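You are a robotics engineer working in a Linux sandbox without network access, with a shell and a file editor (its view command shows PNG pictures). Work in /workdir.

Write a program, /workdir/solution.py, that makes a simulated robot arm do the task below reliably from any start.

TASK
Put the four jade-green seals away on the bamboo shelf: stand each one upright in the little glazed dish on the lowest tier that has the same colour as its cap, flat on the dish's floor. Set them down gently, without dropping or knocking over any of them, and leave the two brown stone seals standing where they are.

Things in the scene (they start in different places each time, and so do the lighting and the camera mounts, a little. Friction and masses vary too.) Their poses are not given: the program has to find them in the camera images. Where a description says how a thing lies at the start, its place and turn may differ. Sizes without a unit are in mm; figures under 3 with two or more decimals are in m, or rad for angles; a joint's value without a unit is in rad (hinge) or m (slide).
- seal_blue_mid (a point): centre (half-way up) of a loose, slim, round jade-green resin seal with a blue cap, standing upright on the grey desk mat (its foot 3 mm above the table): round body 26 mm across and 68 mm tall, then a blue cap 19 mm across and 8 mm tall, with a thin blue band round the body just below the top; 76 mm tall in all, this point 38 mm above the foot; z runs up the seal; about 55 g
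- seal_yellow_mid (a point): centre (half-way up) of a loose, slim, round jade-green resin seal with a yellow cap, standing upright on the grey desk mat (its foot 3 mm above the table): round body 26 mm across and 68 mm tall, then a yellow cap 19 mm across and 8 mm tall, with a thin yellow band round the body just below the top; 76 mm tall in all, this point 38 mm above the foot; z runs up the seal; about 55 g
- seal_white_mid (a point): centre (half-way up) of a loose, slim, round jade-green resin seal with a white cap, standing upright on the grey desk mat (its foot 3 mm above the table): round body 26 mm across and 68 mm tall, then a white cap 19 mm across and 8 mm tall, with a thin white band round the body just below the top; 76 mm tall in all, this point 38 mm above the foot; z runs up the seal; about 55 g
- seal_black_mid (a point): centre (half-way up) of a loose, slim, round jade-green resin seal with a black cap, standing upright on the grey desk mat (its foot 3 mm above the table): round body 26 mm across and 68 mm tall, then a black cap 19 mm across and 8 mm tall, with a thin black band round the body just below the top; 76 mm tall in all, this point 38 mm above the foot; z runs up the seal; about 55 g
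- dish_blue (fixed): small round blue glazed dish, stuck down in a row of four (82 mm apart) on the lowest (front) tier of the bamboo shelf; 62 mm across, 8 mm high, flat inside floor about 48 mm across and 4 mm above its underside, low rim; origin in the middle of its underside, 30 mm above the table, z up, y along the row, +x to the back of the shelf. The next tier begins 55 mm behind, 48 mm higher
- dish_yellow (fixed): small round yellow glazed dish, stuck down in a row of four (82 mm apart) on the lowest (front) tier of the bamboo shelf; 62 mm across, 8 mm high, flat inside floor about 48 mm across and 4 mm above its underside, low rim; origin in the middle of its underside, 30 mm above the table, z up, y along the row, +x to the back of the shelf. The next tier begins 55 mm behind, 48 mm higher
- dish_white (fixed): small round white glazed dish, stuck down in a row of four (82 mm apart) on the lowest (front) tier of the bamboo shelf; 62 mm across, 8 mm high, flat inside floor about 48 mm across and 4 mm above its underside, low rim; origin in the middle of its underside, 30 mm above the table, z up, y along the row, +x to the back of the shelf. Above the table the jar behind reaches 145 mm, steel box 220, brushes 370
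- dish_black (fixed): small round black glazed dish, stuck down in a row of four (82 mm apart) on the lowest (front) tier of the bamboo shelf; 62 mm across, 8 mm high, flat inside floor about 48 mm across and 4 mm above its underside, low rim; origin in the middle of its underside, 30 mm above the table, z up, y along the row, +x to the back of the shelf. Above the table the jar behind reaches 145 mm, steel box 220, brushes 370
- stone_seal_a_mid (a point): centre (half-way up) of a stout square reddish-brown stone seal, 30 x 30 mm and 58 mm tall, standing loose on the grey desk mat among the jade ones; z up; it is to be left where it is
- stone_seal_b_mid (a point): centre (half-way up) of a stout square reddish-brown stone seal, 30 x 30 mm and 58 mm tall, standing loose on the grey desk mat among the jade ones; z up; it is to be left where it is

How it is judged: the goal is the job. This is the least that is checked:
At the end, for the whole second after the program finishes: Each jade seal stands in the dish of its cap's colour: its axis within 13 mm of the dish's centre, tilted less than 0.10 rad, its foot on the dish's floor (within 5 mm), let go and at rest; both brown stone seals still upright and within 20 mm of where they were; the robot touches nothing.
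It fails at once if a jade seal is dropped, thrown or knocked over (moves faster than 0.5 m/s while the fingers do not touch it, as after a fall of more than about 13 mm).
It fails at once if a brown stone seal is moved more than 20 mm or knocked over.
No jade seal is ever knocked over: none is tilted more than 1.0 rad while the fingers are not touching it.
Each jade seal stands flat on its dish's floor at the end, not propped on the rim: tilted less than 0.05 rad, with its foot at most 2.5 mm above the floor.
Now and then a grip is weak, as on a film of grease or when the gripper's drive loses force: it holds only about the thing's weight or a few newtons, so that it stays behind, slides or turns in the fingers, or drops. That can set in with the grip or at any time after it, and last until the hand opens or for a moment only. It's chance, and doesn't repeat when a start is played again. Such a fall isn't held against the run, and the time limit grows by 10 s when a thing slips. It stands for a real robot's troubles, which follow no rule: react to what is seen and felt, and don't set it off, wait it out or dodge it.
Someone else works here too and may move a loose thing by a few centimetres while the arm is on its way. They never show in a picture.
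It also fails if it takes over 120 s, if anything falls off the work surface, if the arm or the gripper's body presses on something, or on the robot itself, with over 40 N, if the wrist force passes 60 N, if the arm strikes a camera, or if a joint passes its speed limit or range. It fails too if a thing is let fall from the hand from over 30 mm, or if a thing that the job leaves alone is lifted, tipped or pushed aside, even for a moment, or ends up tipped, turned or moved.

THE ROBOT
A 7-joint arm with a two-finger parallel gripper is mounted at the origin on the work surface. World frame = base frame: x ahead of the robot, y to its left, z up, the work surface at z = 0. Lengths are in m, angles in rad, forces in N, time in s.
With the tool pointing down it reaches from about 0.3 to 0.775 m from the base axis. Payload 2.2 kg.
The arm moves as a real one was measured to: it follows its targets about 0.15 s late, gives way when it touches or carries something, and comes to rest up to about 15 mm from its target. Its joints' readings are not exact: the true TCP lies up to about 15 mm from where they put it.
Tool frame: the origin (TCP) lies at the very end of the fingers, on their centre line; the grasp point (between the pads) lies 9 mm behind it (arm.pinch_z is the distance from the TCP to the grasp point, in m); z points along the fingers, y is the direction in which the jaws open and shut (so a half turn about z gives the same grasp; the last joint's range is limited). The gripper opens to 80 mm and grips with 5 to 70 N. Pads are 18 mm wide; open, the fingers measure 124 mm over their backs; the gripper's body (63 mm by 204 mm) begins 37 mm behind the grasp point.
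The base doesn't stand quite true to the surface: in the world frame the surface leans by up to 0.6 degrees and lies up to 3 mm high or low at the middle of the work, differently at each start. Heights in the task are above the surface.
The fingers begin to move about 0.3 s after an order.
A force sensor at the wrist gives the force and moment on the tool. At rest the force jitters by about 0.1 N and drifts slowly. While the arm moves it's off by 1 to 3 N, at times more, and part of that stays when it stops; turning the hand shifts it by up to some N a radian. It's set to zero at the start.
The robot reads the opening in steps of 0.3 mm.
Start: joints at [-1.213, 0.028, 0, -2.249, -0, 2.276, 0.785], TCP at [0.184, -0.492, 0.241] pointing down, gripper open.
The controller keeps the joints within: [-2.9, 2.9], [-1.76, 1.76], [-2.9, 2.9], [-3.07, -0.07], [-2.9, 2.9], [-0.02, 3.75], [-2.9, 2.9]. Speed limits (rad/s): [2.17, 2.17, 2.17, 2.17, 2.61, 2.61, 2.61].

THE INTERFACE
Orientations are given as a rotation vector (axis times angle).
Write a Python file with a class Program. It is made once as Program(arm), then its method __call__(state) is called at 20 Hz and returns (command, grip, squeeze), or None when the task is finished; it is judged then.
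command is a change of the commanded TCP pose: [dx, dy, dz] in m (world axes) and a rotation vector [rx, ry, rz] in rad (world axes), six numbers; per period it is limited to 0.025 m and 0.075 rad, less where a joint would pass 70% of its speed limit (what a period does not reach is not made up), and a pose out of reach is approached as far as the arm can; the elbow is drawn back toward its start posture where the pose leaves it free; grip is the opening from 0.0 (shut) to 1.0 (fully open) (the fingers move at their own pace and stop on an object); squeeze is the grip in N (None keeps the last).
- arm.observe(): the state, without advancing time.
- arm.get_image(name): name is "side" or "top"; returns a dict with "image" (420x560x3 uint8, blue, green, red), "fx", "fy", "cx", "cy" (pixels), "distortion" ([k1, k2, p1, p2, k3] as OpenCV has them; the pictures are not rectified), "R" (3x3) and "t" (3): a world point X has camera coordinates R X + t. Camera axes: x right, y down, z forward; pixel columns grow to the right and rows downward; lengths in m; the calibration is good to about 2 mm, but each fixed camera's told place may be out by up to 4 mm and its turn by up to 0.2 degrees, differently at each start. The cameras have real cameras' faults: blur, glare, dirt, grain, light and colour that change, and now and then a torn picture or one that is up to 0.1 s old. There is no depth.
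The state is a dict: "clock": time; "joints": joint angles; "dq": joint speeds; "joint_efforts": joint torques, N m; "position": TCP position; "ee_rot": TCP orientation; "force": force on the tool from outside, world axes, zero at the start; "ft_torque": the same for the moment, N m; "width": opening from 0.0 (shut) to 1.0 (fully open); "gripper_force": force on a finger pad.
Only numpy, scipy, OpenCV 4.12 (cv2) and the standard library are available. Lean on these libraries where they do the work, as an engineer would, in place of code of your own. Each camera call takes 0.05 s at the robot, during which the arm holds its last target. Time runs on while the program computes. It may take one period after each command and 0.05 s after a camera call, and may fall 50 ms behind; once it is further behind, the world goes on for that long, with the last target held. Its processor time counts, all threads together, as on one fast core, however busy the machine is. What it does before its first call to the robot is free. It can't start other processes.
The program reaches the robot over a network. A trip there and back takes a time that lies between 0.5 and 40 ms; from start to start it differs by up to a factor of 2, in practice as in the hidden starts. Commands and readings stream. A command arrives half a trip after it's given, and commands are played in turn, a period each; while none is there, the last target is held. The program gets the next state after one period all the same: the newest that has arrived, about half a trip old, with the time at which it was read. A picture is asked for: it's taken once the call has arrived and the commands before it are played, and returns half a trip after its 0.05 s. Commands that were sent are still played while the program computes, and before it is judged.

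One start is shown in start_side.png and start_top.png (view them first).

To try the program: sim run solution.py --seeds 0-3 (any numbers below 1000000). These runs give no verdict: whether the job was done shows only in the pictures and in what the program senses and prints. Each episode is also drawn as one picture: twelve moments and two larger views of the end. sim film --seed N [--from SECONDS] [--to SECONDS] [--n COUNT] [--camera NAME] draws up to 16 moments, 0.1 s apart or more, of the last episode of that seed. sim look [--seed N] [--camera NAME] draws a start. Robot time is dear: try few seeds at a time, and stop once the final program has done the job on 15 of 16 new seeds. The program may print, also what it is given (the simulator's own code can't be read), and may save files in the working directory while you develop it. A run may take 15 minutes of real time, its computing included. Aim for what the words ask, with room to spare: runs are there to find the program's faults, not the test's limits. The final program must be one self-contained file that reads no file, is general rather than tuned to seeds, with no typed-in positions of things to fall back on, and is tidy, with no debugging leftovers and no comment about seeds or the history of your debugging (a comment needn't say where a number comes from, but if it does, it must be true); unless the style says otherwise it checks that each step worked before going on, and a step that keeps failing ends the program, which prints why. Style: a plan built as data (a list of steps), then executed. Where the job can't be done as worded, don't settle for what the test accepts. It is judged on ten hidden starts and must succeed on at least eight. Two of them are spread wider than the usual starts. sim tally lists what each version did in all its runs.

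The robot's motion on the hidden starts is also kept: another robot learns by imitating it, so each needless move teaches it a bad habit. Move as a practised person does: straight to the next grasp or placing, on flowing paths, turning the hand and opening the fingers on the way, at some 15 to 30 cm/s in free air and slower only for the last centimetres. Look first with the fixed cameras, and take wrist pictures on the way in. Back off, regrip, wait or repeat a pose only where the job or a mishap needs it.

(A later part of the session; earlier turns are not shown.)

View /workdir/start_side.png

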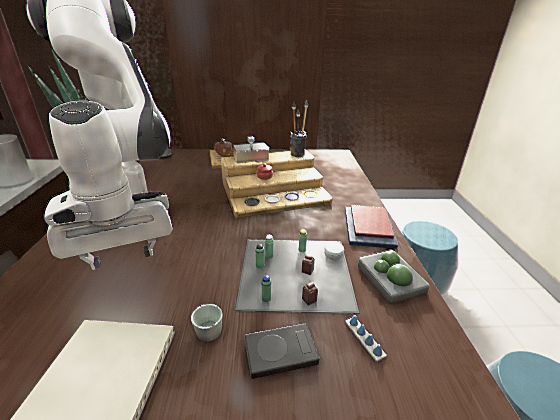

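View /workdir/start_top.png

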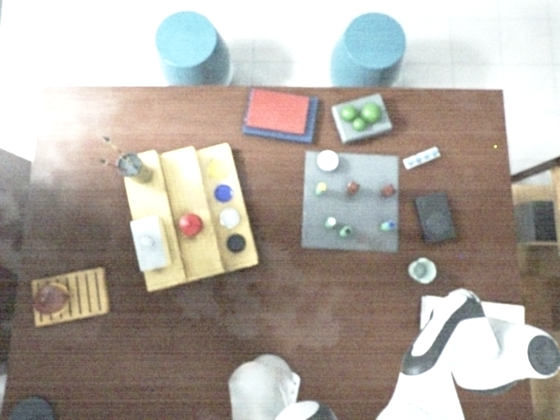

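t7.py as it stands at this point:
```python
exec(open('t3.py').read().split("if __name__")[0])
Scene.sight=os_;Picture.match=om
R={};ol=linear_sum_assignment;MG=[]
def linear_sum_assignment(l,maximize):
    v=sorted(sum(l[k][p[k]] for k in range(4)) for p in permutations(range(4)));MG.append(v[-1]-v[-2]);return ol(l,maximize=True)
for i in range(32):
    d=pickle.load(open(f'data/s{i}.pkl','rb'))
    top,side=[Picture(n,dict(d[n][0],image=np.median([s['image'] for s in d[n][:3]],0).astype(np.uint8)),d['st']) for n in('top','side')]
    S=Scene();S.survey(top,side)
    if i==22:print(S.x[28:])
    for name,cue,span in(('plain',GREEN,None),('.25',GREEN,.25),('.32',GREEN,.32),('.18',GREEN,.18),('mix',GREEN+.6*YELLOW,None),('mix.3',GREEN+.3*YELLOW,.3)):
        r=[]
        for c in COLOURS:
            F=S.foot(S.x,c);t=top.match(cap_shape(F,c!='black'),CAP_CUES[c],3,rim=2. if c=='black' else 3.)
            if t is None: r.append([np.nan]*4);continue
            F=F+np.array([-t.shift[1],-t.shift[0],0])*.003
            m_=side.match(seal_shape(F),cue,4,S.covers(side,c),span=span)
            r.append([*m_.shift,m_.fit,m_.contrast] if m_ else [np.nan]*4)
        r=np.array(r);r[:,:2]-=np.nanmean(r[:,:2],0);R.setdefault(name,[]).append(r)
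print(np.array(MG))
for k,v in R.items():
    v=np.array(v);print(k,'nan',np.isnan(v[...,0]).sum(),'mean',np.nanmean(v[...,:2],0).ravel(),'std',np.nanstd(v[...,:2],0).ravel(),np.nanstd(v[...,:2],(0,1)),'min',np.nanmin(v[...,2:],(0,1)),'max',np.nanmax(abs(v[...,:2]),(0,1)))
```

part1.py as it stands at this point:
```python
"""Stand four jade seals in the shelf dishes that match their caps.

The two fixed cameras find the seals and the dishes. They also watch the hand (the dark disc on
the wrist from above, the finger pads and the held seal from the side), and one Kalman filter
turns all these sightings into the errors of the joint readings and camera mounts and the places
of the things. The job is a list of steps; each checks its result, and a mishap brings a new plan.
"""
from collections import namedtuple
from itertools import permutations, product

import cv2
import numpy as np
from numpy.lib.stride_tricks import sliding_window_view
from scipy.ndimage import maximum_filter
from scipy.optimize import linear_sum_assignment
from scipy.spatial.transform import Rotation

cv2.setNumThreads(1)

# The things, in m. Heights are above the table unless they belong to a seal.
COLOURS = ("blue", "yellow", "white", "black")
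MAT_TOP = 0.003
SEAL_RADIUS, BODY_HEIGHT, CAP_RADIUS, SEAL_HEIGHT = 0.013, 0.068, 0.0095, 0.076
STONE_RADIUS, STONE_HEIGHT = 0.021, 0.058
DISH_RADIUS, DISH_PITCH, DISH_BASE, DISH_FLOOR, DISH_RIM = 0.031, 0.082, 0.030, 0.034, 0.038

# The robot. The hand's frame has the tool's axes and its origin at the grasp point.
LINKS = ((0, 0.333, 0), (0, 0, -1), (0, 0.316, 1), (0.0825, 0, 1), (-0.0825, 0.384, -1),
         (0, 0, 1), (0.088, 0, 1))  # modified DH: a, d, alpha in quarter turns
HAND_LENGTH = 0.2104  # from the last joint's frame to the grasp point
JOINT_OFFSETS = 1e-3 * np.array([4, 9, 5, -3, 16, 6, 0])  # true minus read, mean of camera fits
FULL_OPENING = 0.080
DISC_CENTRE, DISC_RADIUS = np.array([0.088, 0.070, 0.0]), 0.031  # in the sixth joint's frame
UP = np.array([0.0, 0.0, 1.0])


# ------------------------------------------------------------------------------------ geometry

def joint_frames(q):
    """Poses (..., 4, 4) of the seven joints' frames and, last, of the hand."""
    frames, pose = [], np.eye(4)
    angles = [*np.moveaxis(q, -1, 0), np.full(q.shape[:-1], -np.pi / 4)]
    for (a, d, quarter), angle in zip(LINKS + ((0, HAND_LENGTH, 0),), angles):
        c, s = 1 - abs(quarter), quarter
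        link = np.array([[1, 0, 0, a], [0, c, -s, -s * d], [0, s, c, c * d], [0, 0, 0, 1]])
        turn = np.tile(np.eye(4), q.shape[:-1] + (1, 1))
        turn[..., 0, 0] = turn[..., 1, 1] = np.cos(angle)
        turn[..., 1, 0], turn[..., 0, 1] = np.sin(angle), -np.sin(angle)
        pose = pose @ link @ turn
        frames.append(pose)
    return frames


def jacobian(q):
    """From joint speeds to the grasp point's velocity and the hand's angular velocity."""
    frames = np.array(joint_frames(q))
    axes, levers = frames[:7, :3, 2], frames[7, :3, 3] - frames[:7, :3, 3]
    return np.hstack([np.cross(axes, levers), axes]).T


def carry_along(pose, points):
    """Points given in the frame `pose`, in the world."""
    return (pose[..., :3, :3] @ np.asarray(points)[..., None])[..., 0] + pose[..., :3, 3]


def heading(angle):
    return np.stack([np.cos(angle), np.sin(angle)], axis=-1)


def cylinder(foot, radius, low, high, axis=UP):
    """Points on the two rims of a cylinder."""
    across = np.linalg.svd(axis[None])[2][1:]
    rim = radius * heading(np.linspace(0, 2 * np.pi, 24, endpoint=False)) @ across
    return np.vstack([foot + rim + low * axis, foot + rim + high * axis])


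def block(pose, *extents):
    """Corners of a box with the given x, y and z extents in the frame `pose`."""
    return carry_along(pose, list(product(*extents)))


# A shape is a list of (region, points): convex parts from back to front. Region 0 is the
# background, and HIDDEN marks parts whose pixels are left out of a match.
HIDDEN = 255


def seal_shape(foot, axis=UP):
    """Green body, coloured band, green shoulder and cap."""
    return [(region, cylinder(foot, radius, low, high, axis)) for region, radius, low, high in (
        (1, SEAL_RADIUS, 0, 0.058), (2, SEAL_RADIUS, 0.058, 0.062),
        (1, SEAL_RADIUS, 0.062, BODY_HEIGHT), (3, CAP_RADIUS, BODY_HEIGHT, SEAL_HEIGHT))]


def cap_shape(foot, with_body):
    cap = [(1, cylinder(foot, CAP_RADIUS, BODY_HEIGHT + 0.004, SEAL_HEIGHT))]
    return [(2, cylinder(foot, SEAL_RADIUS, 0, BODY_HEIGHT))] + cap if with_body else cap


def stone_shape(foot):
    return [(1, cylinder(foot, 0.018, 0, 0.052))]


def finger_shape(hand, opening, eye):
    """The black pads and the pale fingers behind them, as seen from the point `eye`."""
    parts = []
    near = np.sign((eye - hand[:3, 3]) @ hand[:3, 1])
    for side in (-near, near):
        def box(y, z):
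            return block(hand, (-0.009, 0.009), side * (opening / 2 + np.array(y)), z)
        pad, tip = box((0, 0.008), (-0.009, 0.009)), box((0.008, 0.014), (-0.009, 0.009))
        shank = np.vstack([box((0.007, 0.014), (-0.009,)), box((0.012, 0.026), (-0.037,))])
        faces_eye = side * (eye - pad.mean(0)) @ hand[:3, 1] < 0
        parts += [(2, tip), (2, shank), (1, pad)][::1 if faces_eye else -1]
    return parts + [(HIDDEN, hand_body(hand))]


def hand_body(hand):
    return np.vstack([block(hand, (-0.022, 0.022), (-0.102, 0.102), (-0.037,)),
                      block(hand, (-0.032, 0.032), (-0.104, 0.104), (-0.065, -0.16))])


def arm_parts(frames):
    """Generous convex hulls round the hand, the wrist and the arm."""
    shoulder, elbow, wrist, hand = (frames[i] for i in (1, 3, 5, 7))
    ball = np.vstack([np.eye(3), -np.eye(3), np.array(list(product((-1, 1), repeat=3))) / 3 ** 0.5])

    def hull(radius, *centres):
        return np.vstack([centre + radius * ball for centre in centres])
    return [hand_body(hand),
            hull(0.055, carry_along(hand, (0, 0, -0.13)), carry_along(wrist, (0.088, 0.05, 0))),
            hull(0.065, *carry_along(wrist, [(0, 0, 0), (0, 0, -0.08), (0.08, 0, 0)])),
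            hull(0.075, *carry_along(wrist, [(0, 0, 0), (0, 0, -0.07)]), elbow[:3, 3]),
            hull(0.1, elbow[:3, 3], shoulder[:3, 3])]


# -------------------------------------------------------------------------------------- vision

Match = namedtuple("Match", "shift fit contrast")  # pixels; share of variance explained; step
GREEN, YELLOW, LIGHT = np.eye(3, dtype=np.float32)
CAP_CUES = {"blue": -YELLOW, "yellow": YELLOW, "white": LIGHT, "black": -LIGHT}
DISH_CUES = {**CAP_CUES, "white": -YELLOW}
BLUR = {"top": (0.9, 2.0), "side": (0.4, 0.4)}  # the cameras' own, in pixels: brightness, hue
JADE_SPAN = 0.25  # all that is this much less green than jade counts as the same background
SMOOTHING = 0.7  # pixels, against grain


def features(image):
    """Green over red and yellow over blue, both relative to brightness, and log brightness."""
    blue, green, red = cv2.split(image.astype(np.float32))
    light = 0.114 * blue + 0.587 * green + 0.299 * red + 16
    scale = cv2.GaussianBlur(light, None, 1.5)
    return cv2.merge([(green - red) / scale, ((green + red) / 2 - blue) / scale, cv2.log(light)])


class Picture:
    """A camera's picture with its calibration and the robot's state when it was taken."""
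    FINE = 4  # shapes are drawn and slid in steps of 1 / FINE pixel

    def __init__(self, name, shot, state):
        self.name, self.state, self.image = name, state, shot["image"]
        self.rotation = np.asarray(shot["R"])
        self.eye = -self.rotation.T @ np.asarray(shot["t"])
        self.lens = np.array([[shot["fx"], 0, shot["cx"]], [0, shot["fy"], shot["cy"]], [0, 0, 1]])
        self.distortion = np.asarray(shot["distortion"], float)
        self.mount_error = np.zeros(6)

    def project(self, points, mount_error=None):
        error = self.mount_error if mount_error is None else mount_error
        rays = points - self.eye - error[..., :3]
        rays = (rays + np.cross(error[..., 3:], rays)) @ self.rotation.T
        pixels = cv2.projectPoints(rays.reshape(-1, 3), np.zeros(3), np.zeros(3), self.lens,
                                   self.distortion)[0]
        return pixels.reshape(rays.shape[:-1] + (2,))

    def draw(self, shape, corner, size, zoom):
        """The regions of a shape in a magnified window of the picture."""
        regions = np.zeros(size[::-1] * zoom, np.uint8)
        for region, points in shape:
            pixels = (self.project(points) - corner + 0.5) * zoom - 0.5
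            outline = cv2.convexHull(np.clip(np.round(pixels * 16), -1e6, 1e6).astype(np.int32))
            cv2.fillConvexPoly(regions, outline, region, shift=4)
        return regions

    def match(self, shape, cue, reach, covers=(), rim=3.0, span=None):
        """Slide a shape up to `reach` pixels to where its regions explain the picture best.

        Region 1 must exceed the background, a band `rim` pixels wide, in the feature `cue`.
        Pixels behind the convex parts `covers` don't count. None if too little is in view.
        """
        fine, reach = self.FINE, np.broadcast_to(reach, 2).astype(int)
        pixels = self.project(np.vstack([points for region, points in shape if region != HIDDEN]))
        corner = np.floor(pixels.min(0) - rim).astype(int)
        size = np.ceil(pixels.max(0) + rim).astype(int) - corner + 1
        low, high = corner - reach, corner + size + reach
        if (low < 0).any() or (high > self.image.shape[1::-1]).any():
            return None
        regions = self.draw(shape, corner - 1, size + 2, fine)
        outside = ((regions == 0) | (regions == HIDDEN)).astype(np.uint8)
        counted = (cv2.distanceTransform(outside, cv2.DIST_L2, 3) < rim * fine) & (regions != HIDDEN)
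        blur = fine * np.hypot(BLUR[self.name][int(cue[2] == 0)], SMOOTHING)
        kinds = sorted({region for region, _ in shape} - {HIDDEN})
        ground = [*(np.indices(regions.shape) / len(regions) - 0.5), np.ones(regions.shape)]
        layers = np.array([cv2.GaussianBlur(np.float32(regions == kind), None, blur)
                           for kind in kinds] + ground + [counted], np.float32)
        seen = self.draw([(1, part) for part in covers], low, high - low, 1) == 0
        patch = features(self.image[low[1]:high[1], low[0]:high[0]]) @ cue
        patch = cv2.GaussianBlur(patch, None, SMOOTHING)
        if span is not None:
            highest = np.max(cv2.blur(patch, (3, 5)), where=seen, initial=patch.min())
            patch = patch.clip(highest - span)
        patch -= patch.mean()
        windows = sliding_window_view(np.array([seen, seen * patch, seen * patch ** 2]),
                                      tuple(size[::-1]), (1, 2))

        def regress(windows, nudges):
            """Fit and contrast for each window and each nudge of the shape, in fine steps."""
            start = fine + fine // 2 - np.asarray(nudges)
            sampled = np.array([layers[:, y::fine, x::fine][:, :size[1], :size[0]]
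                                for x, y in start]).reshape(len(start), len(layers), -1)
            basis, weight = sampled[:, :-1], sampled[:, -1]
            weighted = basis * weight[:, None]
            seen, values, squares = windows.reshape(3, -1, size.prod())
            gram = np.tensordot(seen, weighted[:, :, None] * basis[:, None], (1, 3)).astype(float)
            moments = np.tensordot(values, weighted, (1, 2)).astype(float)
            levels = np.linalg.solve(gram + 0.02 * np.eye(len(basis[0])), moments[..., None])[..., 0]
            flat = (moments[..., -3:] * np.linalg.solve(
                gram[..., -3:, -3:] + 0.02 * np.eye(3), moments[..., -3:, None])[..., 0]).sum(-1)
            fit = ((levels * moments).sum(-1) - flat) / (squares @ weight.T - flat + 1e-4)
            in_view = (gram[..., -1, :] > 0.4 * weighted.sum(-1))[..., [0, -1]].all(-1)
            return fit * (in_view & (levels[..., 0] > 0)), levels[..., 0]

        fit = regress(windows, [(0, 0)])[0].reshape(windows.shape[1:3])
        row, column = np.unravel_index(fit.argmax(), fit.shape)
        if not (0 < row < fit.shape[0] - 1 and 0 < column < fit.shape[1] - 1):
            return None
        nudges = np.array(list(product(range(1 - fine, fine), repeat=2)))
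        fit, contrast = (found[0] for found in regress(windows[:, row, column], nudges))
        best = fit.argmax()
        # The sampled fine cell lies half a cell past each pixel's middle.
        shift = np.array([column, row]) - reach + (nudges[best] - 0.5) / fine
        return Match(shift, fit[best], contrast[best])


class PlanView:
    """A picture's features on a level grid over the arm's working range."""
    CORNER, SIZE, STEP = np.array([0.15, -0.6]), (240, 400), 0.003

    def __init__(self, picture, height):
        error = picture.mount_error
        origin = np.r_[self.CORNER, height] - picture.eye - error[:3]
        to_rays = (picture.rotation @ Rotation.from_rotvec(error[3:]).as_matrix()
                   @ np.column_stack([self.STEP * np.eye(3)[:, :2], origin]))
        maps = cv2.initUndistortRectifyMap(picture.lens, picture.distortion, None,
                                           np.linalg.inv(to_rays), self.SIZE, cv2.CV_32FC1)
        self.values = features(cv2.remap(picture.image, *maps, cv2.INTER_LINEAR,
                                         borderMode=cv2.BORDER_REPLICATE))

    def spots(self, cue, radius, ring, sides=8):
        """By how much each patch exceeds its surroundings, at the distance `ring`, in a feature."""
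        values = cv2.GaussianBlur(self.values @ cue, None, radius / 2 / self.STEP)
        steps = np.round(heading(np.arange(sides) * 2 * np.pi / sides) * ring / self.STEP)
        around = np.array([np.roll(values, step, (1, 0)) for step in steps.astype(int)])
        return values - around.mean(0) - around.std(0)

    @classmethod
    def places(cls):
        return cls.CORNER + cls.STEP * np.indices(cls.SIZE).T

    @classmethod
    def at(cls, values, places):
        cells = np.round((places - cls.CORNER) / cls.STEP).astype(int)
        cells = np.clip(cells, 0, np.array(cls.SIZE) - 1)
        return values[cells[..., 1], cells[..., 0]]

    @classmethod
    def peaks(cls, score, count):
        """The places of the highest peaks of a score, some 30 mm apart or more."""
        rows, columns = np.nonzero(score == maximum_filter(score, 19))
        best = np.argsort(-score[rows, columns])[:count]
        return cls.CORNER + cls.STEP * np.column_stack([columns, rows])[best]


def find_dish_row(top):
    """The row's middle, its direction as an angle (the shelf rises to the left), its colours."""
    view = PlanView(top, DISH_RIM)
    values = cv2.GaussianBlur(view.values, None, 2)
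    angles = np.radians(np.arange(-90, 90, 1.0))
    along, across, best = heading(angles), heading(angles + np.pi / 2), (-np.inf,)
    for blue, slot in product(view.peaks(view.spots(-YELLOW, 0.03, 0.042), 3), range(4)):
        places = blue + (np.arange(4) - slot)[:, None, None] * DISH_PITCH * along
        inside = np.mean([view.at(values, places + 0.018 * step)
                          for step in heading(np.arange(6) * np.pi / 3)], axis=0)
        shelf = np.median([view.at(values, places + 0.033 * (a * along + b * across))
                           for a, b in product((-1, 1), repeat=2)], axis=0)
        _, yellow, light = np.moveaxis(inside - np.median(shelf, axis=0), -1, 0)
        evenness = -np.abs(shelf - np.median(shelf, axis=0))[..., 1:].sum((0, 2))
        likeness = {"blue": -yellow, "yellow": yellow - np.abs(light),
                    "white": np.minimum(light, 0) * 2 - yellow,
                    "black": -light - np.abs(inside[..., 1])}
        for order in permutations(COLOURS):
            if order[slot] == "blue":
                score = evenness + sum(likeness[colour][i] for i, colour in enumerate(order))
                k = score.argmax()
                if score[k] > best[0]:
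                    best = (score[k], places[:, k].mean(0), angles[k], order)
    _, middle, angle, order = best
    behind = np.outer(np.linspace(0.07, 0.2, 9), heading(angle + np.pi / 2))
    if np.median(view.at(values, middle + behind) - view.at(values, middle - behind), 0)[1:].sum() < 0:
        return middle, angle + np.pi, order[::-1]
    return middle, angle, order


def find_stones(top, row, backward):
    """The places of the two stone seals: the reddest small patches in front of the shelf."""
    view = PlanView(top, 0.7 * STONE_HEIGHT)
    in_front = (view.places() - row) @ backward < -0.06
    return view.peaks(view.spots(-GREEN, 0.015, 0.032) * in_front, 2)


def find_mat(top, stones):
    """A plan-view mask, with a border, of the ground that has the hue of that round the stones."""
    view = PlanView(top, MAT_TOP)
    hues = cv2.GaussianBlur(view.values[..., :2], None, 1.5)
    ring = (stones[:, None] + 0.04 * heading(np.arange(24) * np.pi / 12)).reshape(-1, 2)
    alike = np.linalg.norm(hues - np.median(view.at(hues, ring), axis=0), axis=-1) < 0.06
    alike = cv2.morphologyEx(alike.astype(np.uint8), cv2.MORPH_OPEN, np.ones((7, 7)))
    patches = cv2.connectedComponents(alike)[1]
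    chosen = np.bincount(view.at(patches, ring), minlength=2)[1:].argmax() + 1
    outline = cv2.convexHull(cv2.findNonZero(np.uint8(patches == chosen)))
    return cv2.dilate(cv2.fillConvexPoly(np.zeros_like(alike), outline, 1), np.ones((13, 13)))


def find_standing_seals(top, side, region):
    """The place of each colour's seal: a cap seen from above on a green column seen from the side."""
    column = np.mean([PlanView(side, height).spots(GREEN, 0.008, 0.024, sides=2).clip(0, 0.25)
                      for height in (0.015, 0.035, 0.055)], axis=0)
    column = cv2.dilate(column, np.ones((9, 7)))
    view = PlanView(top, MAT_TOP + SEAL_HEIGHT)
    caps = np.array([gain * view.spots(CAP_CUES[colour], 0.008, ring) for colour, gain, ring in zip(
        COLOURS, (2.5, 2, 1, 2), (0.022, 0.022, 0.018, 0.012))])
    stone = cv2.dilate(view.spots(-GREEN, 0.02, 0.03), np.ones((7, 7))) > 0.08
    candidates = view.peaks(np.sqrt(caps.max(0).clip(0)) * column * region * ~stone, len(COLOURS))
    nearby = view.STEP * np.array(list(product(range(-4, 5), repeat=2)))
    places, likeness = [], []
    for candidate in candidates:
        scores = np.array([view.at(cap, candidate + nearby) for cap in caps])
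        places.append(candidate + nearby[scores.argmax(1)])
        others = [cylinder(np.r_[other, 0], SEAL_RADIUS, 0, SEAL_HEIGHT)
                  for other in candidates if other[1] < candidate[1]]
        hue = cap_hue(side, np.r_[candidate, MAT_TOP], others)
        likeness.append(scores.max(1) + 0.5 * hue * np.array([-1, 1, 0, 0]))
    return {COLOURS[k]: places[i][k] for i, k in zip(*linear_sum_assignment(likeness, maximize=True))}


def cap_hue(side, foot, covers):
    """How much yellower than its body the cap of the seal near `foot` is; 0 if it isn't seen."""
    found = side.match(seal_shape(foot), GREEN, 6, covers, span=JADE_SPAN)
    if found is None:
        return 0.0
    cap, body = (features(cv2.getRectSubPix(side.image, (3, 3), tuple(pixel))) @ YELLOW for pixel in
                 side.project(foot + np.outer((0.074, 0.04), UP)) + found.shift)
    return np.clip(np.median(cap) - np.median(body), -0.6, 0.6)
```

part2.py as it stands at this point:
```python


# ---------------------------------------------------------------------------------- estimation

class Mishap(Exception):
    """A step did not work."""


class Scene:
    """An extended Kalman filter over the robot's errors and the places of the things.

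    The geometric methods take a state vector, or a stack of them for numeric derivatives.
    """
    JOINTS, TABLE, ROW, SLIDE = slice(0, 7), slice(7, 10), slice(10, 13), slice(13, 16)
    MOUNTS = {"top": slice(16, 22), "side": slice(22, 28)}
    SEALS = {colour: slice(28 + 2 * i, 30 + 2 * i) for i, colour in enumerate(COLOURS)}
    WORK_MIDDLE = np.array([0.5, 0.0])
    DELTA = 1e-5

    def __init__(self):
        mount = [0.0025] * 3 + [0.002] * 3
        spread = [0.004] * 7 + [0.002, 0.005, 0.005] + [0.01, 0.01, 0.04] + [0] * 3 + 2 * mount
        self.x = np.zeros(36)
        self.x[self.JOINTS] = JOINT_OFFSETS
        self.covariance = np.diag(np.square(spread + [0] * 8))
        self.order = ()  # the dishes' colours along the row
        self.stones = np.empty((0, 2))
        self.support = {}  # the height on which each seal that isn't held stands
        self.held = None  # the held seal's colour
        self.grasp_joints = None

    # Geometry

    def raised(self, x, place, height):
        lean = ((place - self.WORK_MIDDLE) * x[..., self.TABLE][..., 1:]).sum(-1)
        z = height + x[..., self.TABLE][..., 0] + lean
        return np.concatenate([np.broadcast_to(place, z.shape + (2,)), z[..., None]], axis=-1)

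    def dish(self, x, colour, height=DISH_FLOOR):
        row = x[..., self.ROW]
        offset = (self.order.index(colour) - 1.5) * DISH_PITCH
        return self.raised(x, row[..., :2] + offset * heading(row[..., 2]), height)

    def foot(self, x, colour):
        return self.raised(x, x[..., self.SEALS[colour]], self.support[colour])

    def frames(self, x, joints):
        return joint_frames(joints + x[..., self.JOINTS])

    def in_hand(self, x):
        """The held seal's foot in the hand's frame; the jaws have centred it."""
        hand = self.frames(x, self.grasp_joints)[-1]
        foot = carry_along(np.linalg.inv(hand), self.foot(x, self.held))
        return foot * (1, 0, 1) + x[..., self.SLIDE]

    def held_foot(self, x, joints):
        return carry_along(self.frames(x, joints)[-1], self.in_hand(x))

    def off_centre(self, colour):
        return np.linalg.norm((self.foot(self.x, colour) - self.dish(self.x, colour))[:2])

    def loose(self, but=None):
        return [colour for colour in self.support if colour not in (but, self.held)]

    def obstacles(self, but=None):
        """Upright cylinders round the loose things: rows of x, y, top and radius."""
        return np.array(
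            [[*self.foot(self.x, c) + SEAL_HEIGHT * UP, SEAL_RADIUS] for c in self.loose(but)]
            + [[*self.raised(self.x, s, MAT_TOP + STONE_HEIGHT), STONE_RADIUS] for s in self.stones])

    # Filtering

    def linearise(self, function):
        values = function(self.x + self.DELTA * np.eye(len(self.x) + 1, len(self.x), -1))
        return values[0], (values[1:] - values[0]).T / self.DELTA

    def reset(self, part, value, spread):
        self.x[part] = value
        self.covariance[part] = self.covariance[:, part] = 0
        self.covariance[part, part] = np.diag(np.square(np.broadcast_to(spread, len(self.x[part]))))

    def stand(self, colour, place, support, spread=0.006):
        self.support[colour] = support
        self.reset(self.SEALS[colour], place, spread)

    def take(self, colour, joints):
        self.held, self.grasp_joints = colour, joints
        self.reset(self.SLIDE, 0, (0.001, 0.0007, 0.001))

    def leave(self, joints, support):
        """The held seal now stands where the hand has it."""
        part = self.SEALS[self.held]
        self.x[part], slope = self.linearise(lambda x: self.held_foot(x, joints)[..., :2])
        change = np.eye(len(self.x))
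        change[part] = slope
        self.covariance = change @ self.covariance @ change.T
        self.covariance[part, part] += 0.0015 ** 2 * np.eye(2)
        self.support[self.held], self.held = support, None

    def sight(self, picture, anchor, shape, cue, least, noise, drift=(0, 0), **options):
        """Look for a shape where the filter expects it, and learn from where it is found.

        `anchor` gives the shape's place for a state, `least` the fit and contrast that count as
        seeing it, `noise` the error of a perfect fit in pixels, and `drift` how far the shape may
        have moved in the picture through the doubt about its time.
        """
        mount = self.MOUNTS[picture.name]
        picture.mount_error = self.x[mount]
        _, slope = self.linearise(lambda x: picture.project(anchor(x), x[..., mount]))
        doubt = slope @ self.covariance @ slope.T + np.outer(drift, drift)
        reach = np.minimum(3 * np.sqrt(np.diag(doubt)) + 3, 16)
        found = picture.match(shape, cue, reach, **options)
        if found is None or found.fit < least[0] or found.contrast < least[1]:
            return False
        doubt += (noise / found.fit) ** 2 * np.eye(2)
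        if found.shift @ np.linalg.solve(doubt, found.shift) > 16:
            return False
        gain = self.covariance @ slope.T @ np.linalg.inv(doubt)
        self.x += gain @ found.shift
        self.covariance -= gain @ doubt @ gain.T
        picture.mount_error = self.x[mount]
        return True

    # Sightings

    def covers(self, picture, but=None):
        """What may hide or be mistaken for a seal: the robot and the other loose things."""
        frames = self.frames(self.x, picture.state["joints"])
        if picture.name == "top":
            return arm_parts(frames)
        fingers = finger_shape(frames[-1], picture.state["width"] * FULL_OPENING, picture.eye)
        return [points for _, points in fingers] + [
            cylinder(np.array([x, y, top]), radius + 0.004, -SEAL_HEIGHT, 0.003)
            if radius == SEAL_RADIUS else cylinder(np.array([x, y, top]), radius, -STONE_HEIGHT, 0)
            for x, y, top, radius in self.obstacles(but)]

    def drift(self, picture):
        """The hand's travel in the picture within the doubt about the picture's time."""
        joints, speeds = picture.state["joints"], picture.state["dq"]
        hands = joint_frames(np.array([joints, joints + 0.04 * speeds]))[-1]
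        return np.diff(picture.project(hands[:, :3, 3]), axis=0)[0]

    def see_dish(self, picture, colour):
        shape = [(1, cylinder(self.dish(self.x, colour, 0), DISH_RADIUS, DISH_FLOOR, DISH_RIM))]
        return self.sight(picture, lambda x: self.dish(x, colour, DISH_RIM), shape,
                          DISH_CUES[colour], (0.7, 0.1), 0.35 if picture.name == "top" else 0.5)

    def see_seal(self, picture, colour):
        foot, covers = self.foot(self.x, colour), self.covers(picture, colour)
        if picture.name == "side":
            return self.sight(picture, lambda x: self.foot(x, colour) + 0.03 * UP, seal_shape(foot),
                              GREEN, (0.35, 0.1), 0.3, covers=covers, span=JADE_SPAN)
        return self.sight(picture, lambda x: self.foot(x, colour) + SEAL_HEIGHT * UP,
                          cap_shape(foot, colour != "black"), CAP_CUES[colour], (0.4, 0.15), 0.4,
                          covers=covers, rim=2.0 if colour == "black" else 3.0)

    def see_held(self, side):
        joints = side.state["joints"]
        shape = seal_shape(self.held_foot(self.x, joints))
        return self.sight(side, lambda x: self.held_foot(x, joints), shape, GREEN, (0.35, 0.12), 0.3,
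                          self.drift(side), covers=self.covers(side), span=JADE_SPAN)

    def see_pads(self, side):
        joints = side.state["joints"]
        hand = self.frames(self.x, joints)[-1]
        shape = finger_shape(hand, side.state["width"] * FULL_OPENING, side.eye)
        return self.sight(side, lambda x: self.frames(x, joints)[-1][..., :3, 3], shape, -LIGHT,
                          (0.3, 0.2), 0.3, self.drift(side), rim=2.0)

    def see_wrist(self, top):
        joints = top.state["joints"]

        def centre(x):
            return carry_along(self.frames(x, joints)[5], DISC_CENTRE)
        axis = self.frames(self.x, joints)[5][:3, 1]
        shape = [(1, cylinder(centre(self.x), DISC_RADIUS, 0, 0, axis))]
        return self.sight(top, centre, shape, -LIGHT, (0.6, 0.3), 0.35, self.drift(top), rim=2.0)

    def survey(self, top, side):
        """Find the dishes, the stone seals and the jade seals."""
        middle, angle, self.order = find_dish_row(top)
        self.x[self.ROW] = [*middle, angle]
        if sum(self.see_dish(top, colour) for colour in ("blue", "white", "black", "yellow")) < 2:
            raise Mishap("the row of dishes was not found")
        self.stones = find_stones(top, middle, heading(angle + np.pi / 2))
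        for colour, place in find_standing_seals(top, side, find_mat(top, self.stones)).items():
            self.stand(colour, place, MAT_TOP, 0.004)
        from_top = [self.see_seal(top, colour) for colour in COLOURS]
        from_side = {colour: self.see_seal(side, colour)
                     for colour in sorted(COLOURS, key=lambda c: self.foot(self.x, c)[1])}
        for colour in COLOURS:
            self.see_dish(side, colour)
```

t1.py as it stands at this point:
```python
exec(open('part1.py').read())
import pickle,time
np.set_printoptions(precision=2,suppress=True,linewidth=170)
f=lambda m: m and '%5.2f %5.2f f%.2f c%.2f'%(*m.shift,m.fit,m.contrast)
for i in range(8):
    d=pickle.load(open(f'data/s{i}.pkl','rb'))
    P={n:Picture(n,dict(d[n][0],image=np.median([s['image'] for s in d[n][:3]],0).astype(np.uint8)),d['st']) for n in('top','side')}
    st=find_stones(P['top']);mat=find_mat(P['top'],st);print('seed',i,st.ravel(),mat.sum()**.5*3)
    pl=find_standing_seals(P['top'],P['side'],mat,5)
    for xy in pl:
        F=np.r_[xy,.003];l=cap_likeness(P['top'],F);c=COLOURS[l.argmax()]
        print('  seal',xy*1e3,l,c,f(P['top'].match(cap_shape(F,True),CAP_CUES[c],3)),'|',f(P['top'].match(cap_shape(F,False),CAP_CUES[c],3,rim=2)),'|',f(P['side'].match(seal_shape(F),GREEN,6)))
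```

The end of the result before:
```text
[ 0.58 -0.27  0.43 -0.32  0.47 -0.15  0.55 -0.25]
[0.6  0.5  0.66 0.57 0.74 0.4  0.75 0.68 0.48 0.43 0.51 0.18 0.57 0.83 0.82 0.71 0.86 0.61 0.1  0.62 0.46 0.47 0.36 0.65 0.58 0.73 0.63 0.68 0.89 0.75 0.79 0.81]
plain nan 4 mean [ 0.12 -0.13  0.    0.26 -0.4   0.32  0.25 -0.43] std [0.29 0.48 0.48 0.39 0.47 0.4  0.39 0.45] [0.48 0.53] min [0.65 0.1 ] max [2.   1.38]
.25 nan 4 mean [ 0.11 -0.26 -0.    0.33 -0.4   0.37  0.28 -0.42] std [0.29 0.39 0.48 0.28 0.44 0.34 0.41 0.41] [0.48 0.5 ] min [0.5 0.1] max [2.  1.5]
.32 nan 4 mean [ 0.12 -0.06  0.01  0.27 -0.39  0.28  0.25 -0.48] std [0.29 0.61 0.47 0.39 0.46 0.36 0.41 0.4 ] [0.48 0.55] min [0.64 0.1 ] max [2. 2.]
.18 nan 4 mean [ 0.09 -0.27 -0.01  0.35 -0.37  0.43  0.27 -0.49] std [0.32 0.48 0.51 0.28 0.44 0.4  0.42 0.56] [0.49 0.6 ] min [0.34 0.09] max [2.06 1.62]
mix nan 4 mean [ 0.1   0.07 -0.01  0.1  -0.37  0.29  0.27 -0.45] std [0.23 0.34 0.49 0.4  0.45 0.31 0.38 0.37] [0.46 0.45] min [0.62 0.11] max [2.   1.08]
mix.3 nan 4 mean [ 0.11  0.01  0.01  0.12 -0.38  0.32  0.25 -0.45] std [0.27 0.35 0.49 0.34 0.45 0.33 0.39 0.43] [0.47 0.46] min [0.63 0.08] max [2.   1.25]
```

```bash
cd /workdir; cat > t7.py <<'E'
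exec(open('t3.py').read().split("if __name__")[0])
Scene.sight=os_;Picture.match=om
R={}
for i in range(32):
    d=pickle.load(open(f'data/s{i}.pkl','rb'))
    top,side=[Picture(n,dict(d[n][0],image=np.median([s['image'] for s in d[n][:3]],0).astype(np.uint8)),d['st']) for n in('top','side')]
    S=Scene();S.survey(top,side);sh={}
    for c in COLOURS:
        F=S.foot(S.x,c);m_=side.match(seal_shape(F),GREEN+.5*YELLOW,4,S.covers(side,c))
        if m_ is None: continue
        J=np.array([side.project(F+.03*UP+.001*e)-side.project(F+.03*UP) for e in np.eye(3)[:2]]).T
        sh[c]=F+np.r_[np.linalg.solve(J,m_.shift)*.001,0]
    if 'blue' not in sh: continue
    ref=top.match(cap_shape(sh['blue'],True),-YELLOW,4).shift
    for c in sh:
      if c!='blue':
        for wb,rim,span in((1,3,None),(1,1.5,None),(0,2,None),(0,1.3,None),(0,3,None),(1,3,.1),(0,2,.1),(0,2,.2),(0,2,.03)):
            t=top.match(cap_shape(sh[c],wb),CAP_CUES[c],4,rim=float(rim),span=span)
            R.setdefault((c,wb,rim,span),[]).append([*(t.shift-ref),t.fit,t.contrast] if t else [np.nan]*4)
for k,v in sorted(R.items(),key=lambda k:k[0][0]):
    v=np.array(v);print(k,'nan',np.isnan(v[...,0]).sum(),'mean',np.nanmean(v[:,:2],0),'std',np.nanstd(v[:,:2],0),'min',np.nanmin(v[:,2:],0),'max',np.nanmax(abs(v[:,:2]),0))
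E
OMP_NUM_THREADS=1 python3 t7.py
```

```text
('black', 1, 3, None) nan 1 mean [1.15 0.15] std [1.21 0.94] min [0.34 0.06] max [3.5  2.25]
('black', 1, 1.5, None) nan 0 mean [ 0.97 -0.02] std [1.08 0.51] min [0.37 0.12] max [3.5 1. ]
('black', 0, 2, None) nan 0 mean [0.9  0.21] std [1.14 0.46] min [0.62 0.18] max [3.5  1.25]
('black', 0, 1.3, None) nan 0 mean [0.8  0.16] std [1.14 0.44] min [0.63 0.24] max [3.25 1.25]
('black', 0, 3, None) nan 0 mean [0.99 0.27] std [1.1  0.63] min [0.42 0.14] max [3.  1.5]
('black', 1, 3, 0.1) nan 6 mean [1.1 0.2] std [1.03 0.64] min [0.08 0.  ] max [3.  1.5]
('black', 0, 2, 0.1) nan 2 mean [0.99 0.3 ] std [1.1  0.57] min [0.2  0.03] max [3.  1.5]
('black', 0, 2, 0.2) nan 1 mean [0.98 0.38] std [1.13 0.62] min [0.29 0.03] max [3.25 2.  ]
('black', 0, 2, 0.03) nan 2 mean [1.01 0.28] std [1.14 0.5 ] min [0.08 0.  ] max [3.25 1.5 ]
('white', 1, 3, None) nan 0 mean [-0.57 -0.47] std [0.94 0.59] min [0.78 0.12] max [3.  1.5]
('white', 1, 1.5, None) nan 0 mean [-0.67 -0.28] std [0.9  0.59] min [0.83 0.11] max [3.  1.5]
('white', 0, 2, None) nan 0 mean [-0.45 -0.48] std [0.9  0.89] min [0.75 0.06] max [2.25 1.75]
('white', 0, 1.3, None) nan 0 mean [-0.19 -0.52] std [0.97 0.72] min [0.79 0.06] max [2. 2.]
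('white', 0, 3, None) nan 0 mean [-0.57 -0.12] std [0.97 0.7 ] min [0.62 0.08] max [2.5 2. ]
('white', 1, 3, 0.1) nan 0 mean [-0.95 -0.18] std [1.05 0.53] min [0.43 0.04] max [3.5  1.25]
('white', 0, 2, 0.1) nan 0 mean [-0.92 -0.16] std [1.07 0.49] min [0.51 0.07] max [3.5  1.25]
('white', 0, 2, 0.2) nan 0 mean [-0.96 -0.21] std [1.02 0.65] min [0.74 0.06] max [3.75 1.75]
('white', 0, 2, 0.03) nan 0 mean [-0.99 -0.17] std [1.   0.46] min [0.31 0.03] max [3.5  1.25]
('yellow', 1, 3, None) nan 1 mean [-0.12 -0.02] std [1.21 0.73] min [0.94 0.09] max [3.   3.25]
('yellow', 1, 1.5, None) nan 1 mean [-0.4   0.39] std [1.29 0.44] min [0.95 0.09] max [3.   1.25]
('yellow', 0, 2, None) nan 1 mean [0.19 0.29] std [1.44 0.64] min [0.94 0.08] max [3.75 1.5 ]
('yellow', 0, 1.3, None) nan 1 mean [0.03 0.31] std [1.43 0.6 ] min [0.92 0.08] max [3.5 1.5]
('yellow', 0, 3, None) nan 1 mean [0.17 0.31] std [1.3  0.54] min [0.93 0.09] max [3.5 1.5]
('yellow', 1, 3, 0.1) nan 1 mean [-0.14  0.19] std [1.2  0.47] min [0.38 0.02] max [3.25 1.5 ]
('yellow', 0, 2, 0.1) nan 1 mean [-0.14  0.19] std [1.24 0.42] min [0.58 0.06] max [3.25 1.25]
('yellow', 0, 2, 0.2) nan 1 mean [0.1  0.22] std [1.31 0.5 ] min [0.94 0.08] max [3.25 1.5 ]
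('yellow', 0, 2, 0.03) nan 2 mean [-0.09  0.15] std [1.18 0.46] min [0.5  0.05] max [3.25 1.5 ]
```

```bash
cd /workdir; python3 - <<'E'
import re
s=open('part1.py').read()
s=s.replace(", span=None):","):").replace('''        if span is not None:
            highest = np.max(cv2.blur(patch, (3, 5)), where=seen, initial=patch.min())
            patch = patch.clip(highest - span)
''','').replace("JADE_SPAN = 0.25  # all that is this much less green than jade counts as the same background\n","")
s=s.replace("GREEN, 6, covers, span=JADE_SPAN)","JADE, 6, covers)").replace("CAP_CUES = {","JADE = GREEN + 0.5 * YELLOW  # the grey mat and the brown table are alike in this\nCAP_CUES = {",1)
open('part1.py','w').write(s)
s=open('part2.py').read()
s=s.replace("GREEN, (0.35, 0.1), 0.3, covers=covers, span=JADE_SPAN)","JADE, (0.4, 0.09), (0.25, 0.45), covers=covers)").replace(", span=JADE_SPAN","")
s=s.replace("GREEN, (0.35, 0.12), 0.3,","GREEN, (0.4, 0.1), (0.25, 0.45),").replace("(0.3, 0.2), 0.3,","(0.4, 0.2), (0.25, 0.4),")
s=s.replace("(0.4, 0.15), 0.4,","(0.45, 0.08), 0.35,").replace('rim=2.0 if colour == "black" else 3.0','rim=2.0')
s=s.replace('0.35 if picture.name == "top" else 0.5','0.35 if picture.name == "top" else (0.4, 0.7)')
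s=s.replace("doubt += (noise / found.fit) ** 2 * np.eye(2)","doubt += np.square(noise) / found.fit ** 2 * np.eye(2)")
open('part2.py','w').write(s)
E
cat > part3.py <<'E'


# -------------------------------------------------------------------------------------- motion

PERIOD = 0.05
MEAN_SPEED, MEAN_TURN_RATE = 0.2, 0.8  # over a stroke, whose peak is half as high again
Stroke = namedtuple("Stroke", "change start duration")


def attitude(pose):
    """The hand's rotation in a pose (x, y, z, yaw, lean); it leans about the jaws' axis."""
    return Rotation.from_euler("ZY", pose[3:]) * Rotation.from_euler("x", np.pi)


def stroke_time(change):
    return max(0.22 + 0.85 * np.linalg.norm(change[:3]) / MEAN_SPEED,
               0.2 + np.linalg.norm(change[3:]) / MEAN_TURN_RATE)


def displacement(strokes, times):
    """The sum of overlapping strokes, each with a bell-shaped speed."""
    total = np.zeros(np.shape(times) + (5,))
    for change, start, duration in strokes:
        share = np.clip((times - start) / duration, 0, 1)[..., None]
        total += change * share ** 2 * (3 - 2 * share)
    return total


def clearance(poses, opening, obstacles, hanging=0.0):
    """For each pose, the least gap between the obstacles and the upright hand with its load."""
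    parts = [(side * across, radius, bottom) for side in (-1, 1) for across, radius, bottom in (
        (opening / 2 + 0.006, 0.011, -0.009), (opening / 2 + 0.016, 0.012, 0.014),
        (0.02, 0.03, 0.037), (0.075, 0.03, 0.037))]
    across, radius, bottom = np.array(parts + [(0, SEAL_RADIUS, -hanging)] * (hanging > 0)).T
    places = poses[:, None, :2] + across[:, None] * heading(poses[:, 3] + np.pi / 2)[:, None]
    beside = (np.linalg.norm(places[:, :, None] - obstacles[:, :2], axis=-1)
              - radius[:, None] - obstacles[:, 3])
    above = (poses[:, None, 2] + bottom)[..., None] - obstacles[:, 2]
    return np.maximum(beside, above).min((1, 2))


def arc(start, goal, first_rise, gaps):
    """Overlapping strokes up, across and down: the quickest that keep clear by `gaps(poses)`."""
    level = np.array([1, 1, 0, 1, 1])
    across = (goal - start) * level
    across_time = stroke_time(across)
    wanted = min(0.018, *(gaps(np.array([start, goal])) - 0.002))
    options = []
    lowest = max(start[2] + first_rise * 1.6, goal[2] + 0.015)
    for peak, wait, overlap in product(lowest + 0.015 * np.arange(8), (0, 0.25, 0.6), (1, 0.7, 0.35)):
        rise, fall = (peak - start[2]) * (1 - level), (goal[2] - peak) * (1 - level)
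        rise_time, fall_time = stroke_time(rise), stroke_time(fall)
        risen = 0.5 - np.sin(np.arcsin(1 - 2 * first_rise / max(rise[2], 1e-6)) / 3)
        across_start = rise_time * (risen + wait * (1 - risen))
        fall_time = max(fall_time, overlap * min(across_time, 0.9))
        fall_start = max(across_start + across_time - overlap * fall_time, 0.8 * rise_time * (rise[2] > 0))
        strokes = [Stroke(rise, 0, rise_time), Stroke(across, across_start, across_time),
                   Stroke(fall, fall_start, fall_time)]
        options.append((fall_start + fall_time + 5 * peak, strokes))
    best = None
    for _, strokes in sorted(options, key=lambda option: option[0]):
        times = np.linspace(0, strokes[2].start + strokes[2].duration, 50)
        gap = gaps(start + displacement(strokes, times)).min()
        if gap >= wanted:
            return strokes
        if best is None or gap > best[0]:
            best = gap, strokes
    return best[1]


class Drive:
    """Makes the true grasp point follow a sum of strokes, against the joints' friction."""
    LAG = 0.17
    DEAD_BANDS = 1e-3 * np.array([2, 10, 2, 9, 14, 9, 15])  # target error before a joint moves

    def __init__(self, state, scene, pinch_z):
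        self.scene, self.pinch_z = scene, pinch_z
        hand = scene.frames(scene.x, state["joints"])[-1]
        self.base = np.r_[hand[:3, 3], np.arctan2(hand[1, 0], hand[0, 0]), 0]
        self.strokes, self.time = [], 0.0
        self.sent = state["position"], Rotation.from_rotvec(state["ee_rot"])
        self.history = []  # clock, position and rotation wanted of the joint readings
        self.directions, self.trim = np.zeros(7), np.zeros(6)
        self.trimming = True
        self.error = np.zeros(6)

    @property
    def pose(self):
        return self.base + displacement(self.strokes, np.array(self.time))

    @property
    def goal(self):
        return self.base + sum(stroke.change for stroke in self.strokes)

    @property
    def time_left(self):
        return max([stroke.start + stroke.duration - self.time for stroke in self.strokes] + [0])

    def add(self, strokes):
        self.strokes += [stroke._replace(start=stroke.start + self.time) for stroke in strokes]

    def aim(self, goal, duration=None):
        """Blend in a straight stroke that changes the goal."""
        change = goal - self.goal
        self.add([Stroke(change, 0, duration or stroke_time(change))])

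    def halt(self, pose=None):
        self.base, self.strokes = self.pose if pose is None else pose, []

    def command(self, state):
        self.time += PERIOD
        if not self.time_left:
            self.halt()
        joints, pose = state["joints"], self.pose
        read, true = joint_frames(np.array([joints, joints + self.scene.x[Scene.JOINTS]]))[-1]
        position = pose[:3] + read[:3, 3] - true[:3, 3]
        rotation = Rotation.from_matrix(read[:3, :3] @ true[:3, :3].T) * attitude(pose)
        self.history = self.history[-7:] + [(state["clock"], position, rotation)]
        clocks, positions, rotations = zip(*self.history)
        misses = np.hstack([np.array(positions) - read[:3, 3], (
            Rotation.concatenate(rotations) * Rotation.from_matrix(read[:3, :3].T)).as_rotvec()])
        self.error = np.array([np.interp(state["clock"] - self.LAG, clocks, m) for m in misses.T])

        # Lead each joint by its dead band the way it is going, and integrate what error is left.
        slope = jacobian(joints)
        step = misses[-1] - misses[-2:][0]
        self.directions = np.clip(self.directions + np.linalg.pinv(slope) @ step / 0.004, -1, 1)
        pace = np.linalg.norm((misses[-1] - misses[-5:][0]) * (1, 1, 1, 0.2, 0.2, 0.2)) / (4 * PERIOD)
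        if self.trimming:
            calm = 1 / (1 + (pace / 0.07) ** 2)
            self.trim += PERIOD * (3.0 * calm * self.error - 1.5 * (1 - calm) * self.trim)
            self.trim = np.clip(self.trim, -(limit := np.repeat((0.015, 0.05), 3)), limit)
        lead = slope @ (self.DEAD_BANDS * self.directions) + self.trim
        rotation = Rotation.from_rotvec(lead[3:]) * rotation
        position = position + lead[:3] + rotation.apply([0, 0, self.pinch_z])

        shift, turn = position - self.sent[0], (rotation * self.sent[1].inv()).as_rotvec()
        shift /= max(1, np.linalg.norm(shift) / 0.024)
        turn /= max(1, np.linalg.norm(turn) / 0.072)
        self.sent = self.sent[0] + shift, Rotation.from_rotvec(turn) * self.sent[1]
        return np.r_[shift, turn]


# ----------------------------------------------------------------------------------------- job

Step = namedtuple("Step", "action colour", defaults=[None])

GRASP_HEIGHT = 0.054  # above the seal's foot
HOVER = 0.054  # above the grasp, which puts the finger tips some 20 mm over the cap
DISH_HOVER = 0.028  # of the seal's foot over the dish's floor
OPENING, SQUEEZE = 0.058, 25.0
SEATED = 0.010  # a seal this near its dish's middle stands on the floor
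TOUCH_FORCE = 2.0
TRIES = 4


class Program:
    def __init__(self, arm):
        self.arm, self.scene = arm, Scene()
        self.state = self.drive = None
        self.opening = FULL_OPENING
        self.job = self.run()

    def __call__(self, state):
        self.state = state
        self.drive = self.drive or Drive(state, self.scene, self.arm.pinch_z)
        if not next(self.job, False):
            return None
        return self.drive.command(self.state), self.opening / FULL_OPENING, SQUEEZE

    # The plan

    def plan(self):
        """The steps still to do. Seals nearest the side camera go first, as they hide the others."""
        scene = self.scene
        left = [colour for colour in COLOURS if scene.off_centre(colour) > SEATED]
        left.sort(key=lambda colour: scene.foot(scene.x, colour)[1])
        return [Step(action, colour) for colour in left for action in (
            self.reach, self.grasp, self.carry, self.set_down, self.let_go)] + [Step(self.inspect)]

    def run(self):
        self.survey()
        for step in self.plan():
            yield from step.action(step.colour)

    # Sensing

    def look(self, name, count=1):
        shots = [self.arm.get_image(name) for _ in range(count)]
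        self.state = self.arm.observe()
        if count > 1:
            shots[0]["image"] = np.median([shot["image"] for shot in shots], 0).astype(np.uint8)
        picture = Picture(name, shots[0], self.state)
        picture.mount_error = self.scene.x[Scene.MOUNTS[name]]
        return picture

    @property
    def width(self):
        return self.state["width"] * FULL_OPENING

    def until(self, done, patience=10.0):
        """Let the arm move on until `done()`; returns whether that came about in time."""
        deadline = self.state["clock"] + patience
        while not done():
            if self.state["clock"] > deadline:
                return False
            yield True
        return True

    def arrive(self, early=0.0):
        yield from self.until(lambda: self.drive.time_left <= early)

    def survey(self):
        top, side = self.look("top", 3), self.look("side", 3)
        self.scene.survey(top, side)
        self.scene.see_pads(side)

    # Poses

    def shelf_yaw(self):
        """The yaw that has the jaws along the row, the hand's body clear of the shelf's back."""
        return self.scene.x[Scene.ROW][2] % (2 * np.pi) - np.pi / 2 - 2 * np.pi * (self.scene.x[Scene.ROW][2] % (2 * np.pi) > np.pi)

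    def grasp_pose(self, colour):
        """The grasp with room for the fingers that needs the least turn on the way to the shelf."""
        scene = self.scene
        turns = np.linspace(-np.pi / 2, np.pi / 2, 37)
        poses = np.zeros((len(turns), 5))
        poses[:, :3] = scene.foot(scene.x, colour) + GRASP_HEIGHT * UP
        poses[:, 3] = np.clip(self.shelf_yaw() + turns, -2.1, None)
        gaps = clearance(poses, OPENING, scene.obstacles(colour))
        return poses[np.argmax(np.minimum(gaps, 0.02) - 0.006 * np.abs(turns))]

    def dish_pose(self, colour, yaw, height):
        """The pose that has the held seal's foot `height` over its dish's floor."""
        scene = self.scene
        pose = np.r_[scene.dish(scene.x, colour, DISH_FLOOR + height), yaw, 0]
        pose[:3] -= attitude(pose).apply(scene.in_hand(scene.x))
        return pose

    def travel(self, goal, first_rise, opening, hanging=0.0):
        obstacles = self.scene.obstacles()
        self.drive.add(arc(self.drive.goal, goal, first_rise,
                           lambda poses: clearance(poses, opening, obstacles, hanging)))

    # The steps

    def reach(self, colour):
        scene, drive = self.scene, self.drive
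        self.opening = OPENING
        hover = self.grasp_pose(colour) + (0, 0, HOVER, 0, 0)
        self.travel(hover, 0.02 * (drive.goal[2] < hover[2]), OPENING)
        yield from self.arrive()
        top, side = self.look("top"), self.look("side")
        scene.see_wrist(top)
        scene.see_pads(side)
        if not scene.see_seal(side, colour):
            raise Mishap(f"the {colour} seal is not where it was")
        for other in scene.loose(colour):
            if scene.support[other] == DISH_FLOOR:
                scene.see_seal(top, other)

    def grasp(self, colour):
        scene, drive = self.scene, self.drive
        drive.aim(np.r_[scene.foot(scene.x, colour) + GRASP_HEIGHT * UP, drive.goal[3:]], 0.6)
        yield from self.arrive()
        self.opening = 0.0
        yield from self.until(lambda: self.width < OPENING - 0.004, 1.0)
        scene.see_wrist(self.look("top"))
        yield from self.until(lambda: self.state["gripper_force"] > 0.6 * SQUEEZE, 1.5)
        scene.take(colour, self.state["joints"])
        if abs(self.width - 2 * SEAL_RADIUS) > 0.003:
            raise Mishap(f"the fingers missed the {colour} seal")

    def carry(self, colour):
        scene, drive = self.scene, self.drive
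        yaw = self.shelf_yaw() + np.clip(drive.goal[3] - self.shelf_yaw(), -0.2, 0.2)
        self.travel(self.dish_pose(colour, yaw, DISH_HOVER), 0.035, 2 * SEAL_RADIUS, GRASP_HEIGHT)
        yield from self.until(lambda: not drive.time_left or self.width < 0.015)
        if self.width < 0.015:
            raise Mishap(f"the {colour} seal slipped out")
        top, side = self.look("top"), self.look("side")
        scene.see_wrist(top)
        if not scene.see_held(side):
            raise Mishap(f"the {colour} seal is not seen in the hand")

    def set_down(self, colour):
        scene, drive = self.scene, self.drive
        drive.aim(self.dish_pose(colour, drive.goal[3], 0.008), 0.45)
        yield from self.arrive(0.15)
        drive.aim(self.dish_pose(colour, drive.goal[3], -0.008), 1.0)
        yield from self.arrive(0.75)
        unloaded = self.state["force"][2]
        touched = yield from self.until(lambda: self.state["force"][2] > unloaded + TOUCH_FORCE, 1.3)
        pose = drive.pose
        pose[2] = scene.frames(scene.x, self.state["joints"])[-1][2, 3]
        drive.halt(pose)
        drive.trimming = False
        if not touched:
            raise Mishap(f"the {colour} seal did not touch its dish")

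    def let_go(self, colour):
        scene, drive = self.scene, self.drive
        self.opening = OPENING
        yield True
        yield True
        scene.see_held(self.look("side"))
        scene.leave(self.state["joints"], DISH_FLOOR)
        if not (yield from self.until(lambda: self.width > 0.04, 1.5)):
            raise Mishap("the fingers did not open")
        drive.trimming = True

    def inspect(self, _):
        scene, drive = self.scene, self.drive
        away = drive.goal + np.r_[0.15 * heading(scene.x[Scene.ROW][2] - np.pi / 2), 0.08, 0, 0]
        self.travel(away, 0.02, OPENING)
        yield from self.arrive()
        top, side = self.look("top"), self.look("side")
        for colour in COLOURS:
            print(colour, scene.see_seal(top, colour), scene.see_seal(side, colour), scene.off_centre(colour))
E
cat > dbg.py <<'E'

# ---- development instrumentation
import pickle, sys, time
_L={'ticks':[],'pics':[],'ev':[]}
_P=Program
_om=Picture.match
def _m(self,*a,**k):
    r=_om(self,*a,**k);_m.last=r;return r
Picture.match=_m
_os=Scene.sight
def _sg(self,pic,*a,**k):
    t=time.process_time();r=_os(self,pic,*a,**k);f=sys._getframe(1);l=_m.last
    _L['ev'].append('%6.2f %s %s %s '%(pic.state['clock'],pic.name,f.f_code.co_name,f.f_locals.get('colour',''))+(('%5.2f %5.2f f%.2f c%.2f'%(*l.shift,l.fit,l.contrast)) if l else 'None')+('' if r else ' REJ')+' %.0fms'%((time.process_time()-t)*1e3))
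    return r
Scene.sight=_sg
class Program(_P):
    def look(self,*a):
        p=_P.look(self,*a);_L['pics'].append((p.name,p.state,cv2.imencode('.png',p.image)[1] if 0 else p.image,p.rotation,p.eye,p.lens,p.distortion,self.scene.x.copy(),self.where()));return p
    def where(self):
        g=self.job;n=[]
        while g is not None and getattr(g,'gi_frame',None) is not None: n.append(g.gi_code.co_name);g=g.gi_yieldfrom if not g.gi_running else None
        return '/'.join(n[1:3])
    def __call__(self,st):
        try: r=_P.__call__(self,st)
        except Exception:
            import traceback;print(traceback.format_exc()[-700:]);r=None
        sc=self.scene
        _L['ticks'].append(dict(st=self.state,pose=self.drive.pose,err=self.drive.error.copy(),w=self.where(),x=sc.x.copy(),open=self.opening,trim=self.drive.trim.copy(),hand=sc.frames(sc.x,self.state['joints'])[-1],foot=sc.held_foot(sc.x,self.state['joints'])-sc.dish(sc.x,sc.held) if sc.held else None,cmd=r and r[0]))
        if r is None or len(_L['ticks'])%200==0:
            _L['order']=sc.order;_L['stones']=sc.stones
            self.name=getattr(self,'name','runs/r%.5f.pkl'%_L['pics'][0][4][0])
            if r is None or 0: pickle.dump(_L,open(self.name,'wb'))
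        if r is None:
            print('LOG',self.name,'off mm',[round(sc.off_centre(c)*1e3,1) for c in sc.support])
        return r
E
mkdir -p runs; cat > go.sh <<'E'
cat part1.py part2.py part3.py > solution.py; cat solution.py dbg.py > dev.py
sim run dev.py --seeds $1 > last.txt; python3 - <<'P'
import re,os
for l in open('last.txt'):
    m=re.match(r'seed (\d+):',l)
    if m:s=m[1]
    m=re.search(r'LOG (\S+)',l)
    if m: os.rename(m[1],f'runs/{s}.pkl')
    if 'drawn' not in l: print(l.rstrip().replace("(forces smoothed over 0.04 s; joint_speed as a share of its limit)","").replace('np.float64',''))
P
E
cat > show.py <<'E'
import pickle,sys,numpy as np
np.set_printoptions(precision=1,suppress=True,linewidth=200)
L=pickle.load(open(f'runs/{sys.argv[1]}.pkl','rb'));a,b=float(sys.argv[2]),float(sys.argv[3])
O=[(float(e[:6]),e) for e in L['ev']]
if len(sys.argv)<5:
  for t in L['ticks']:
    s=t['st'];O.append((s['clock']+1e-4,'%6.2f %-16s ref%s err%s F%s w%.1f g%.1f %s'%(s['clock'],t['w'][:16],t['pose'][:3]*1e3,t['err']*1e3,s['force'],s['width']*80,s['gripper_force'],'' if t['foot'] is None or abs(t['foot']).max()>.05 else t['foot']*1e3)))
for t,e in sorted(O,key=lambda o:o[0]):
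    if a<=t<=b:print(e)
E
sh go.sh 0; python3 show.py 0 0 11
```

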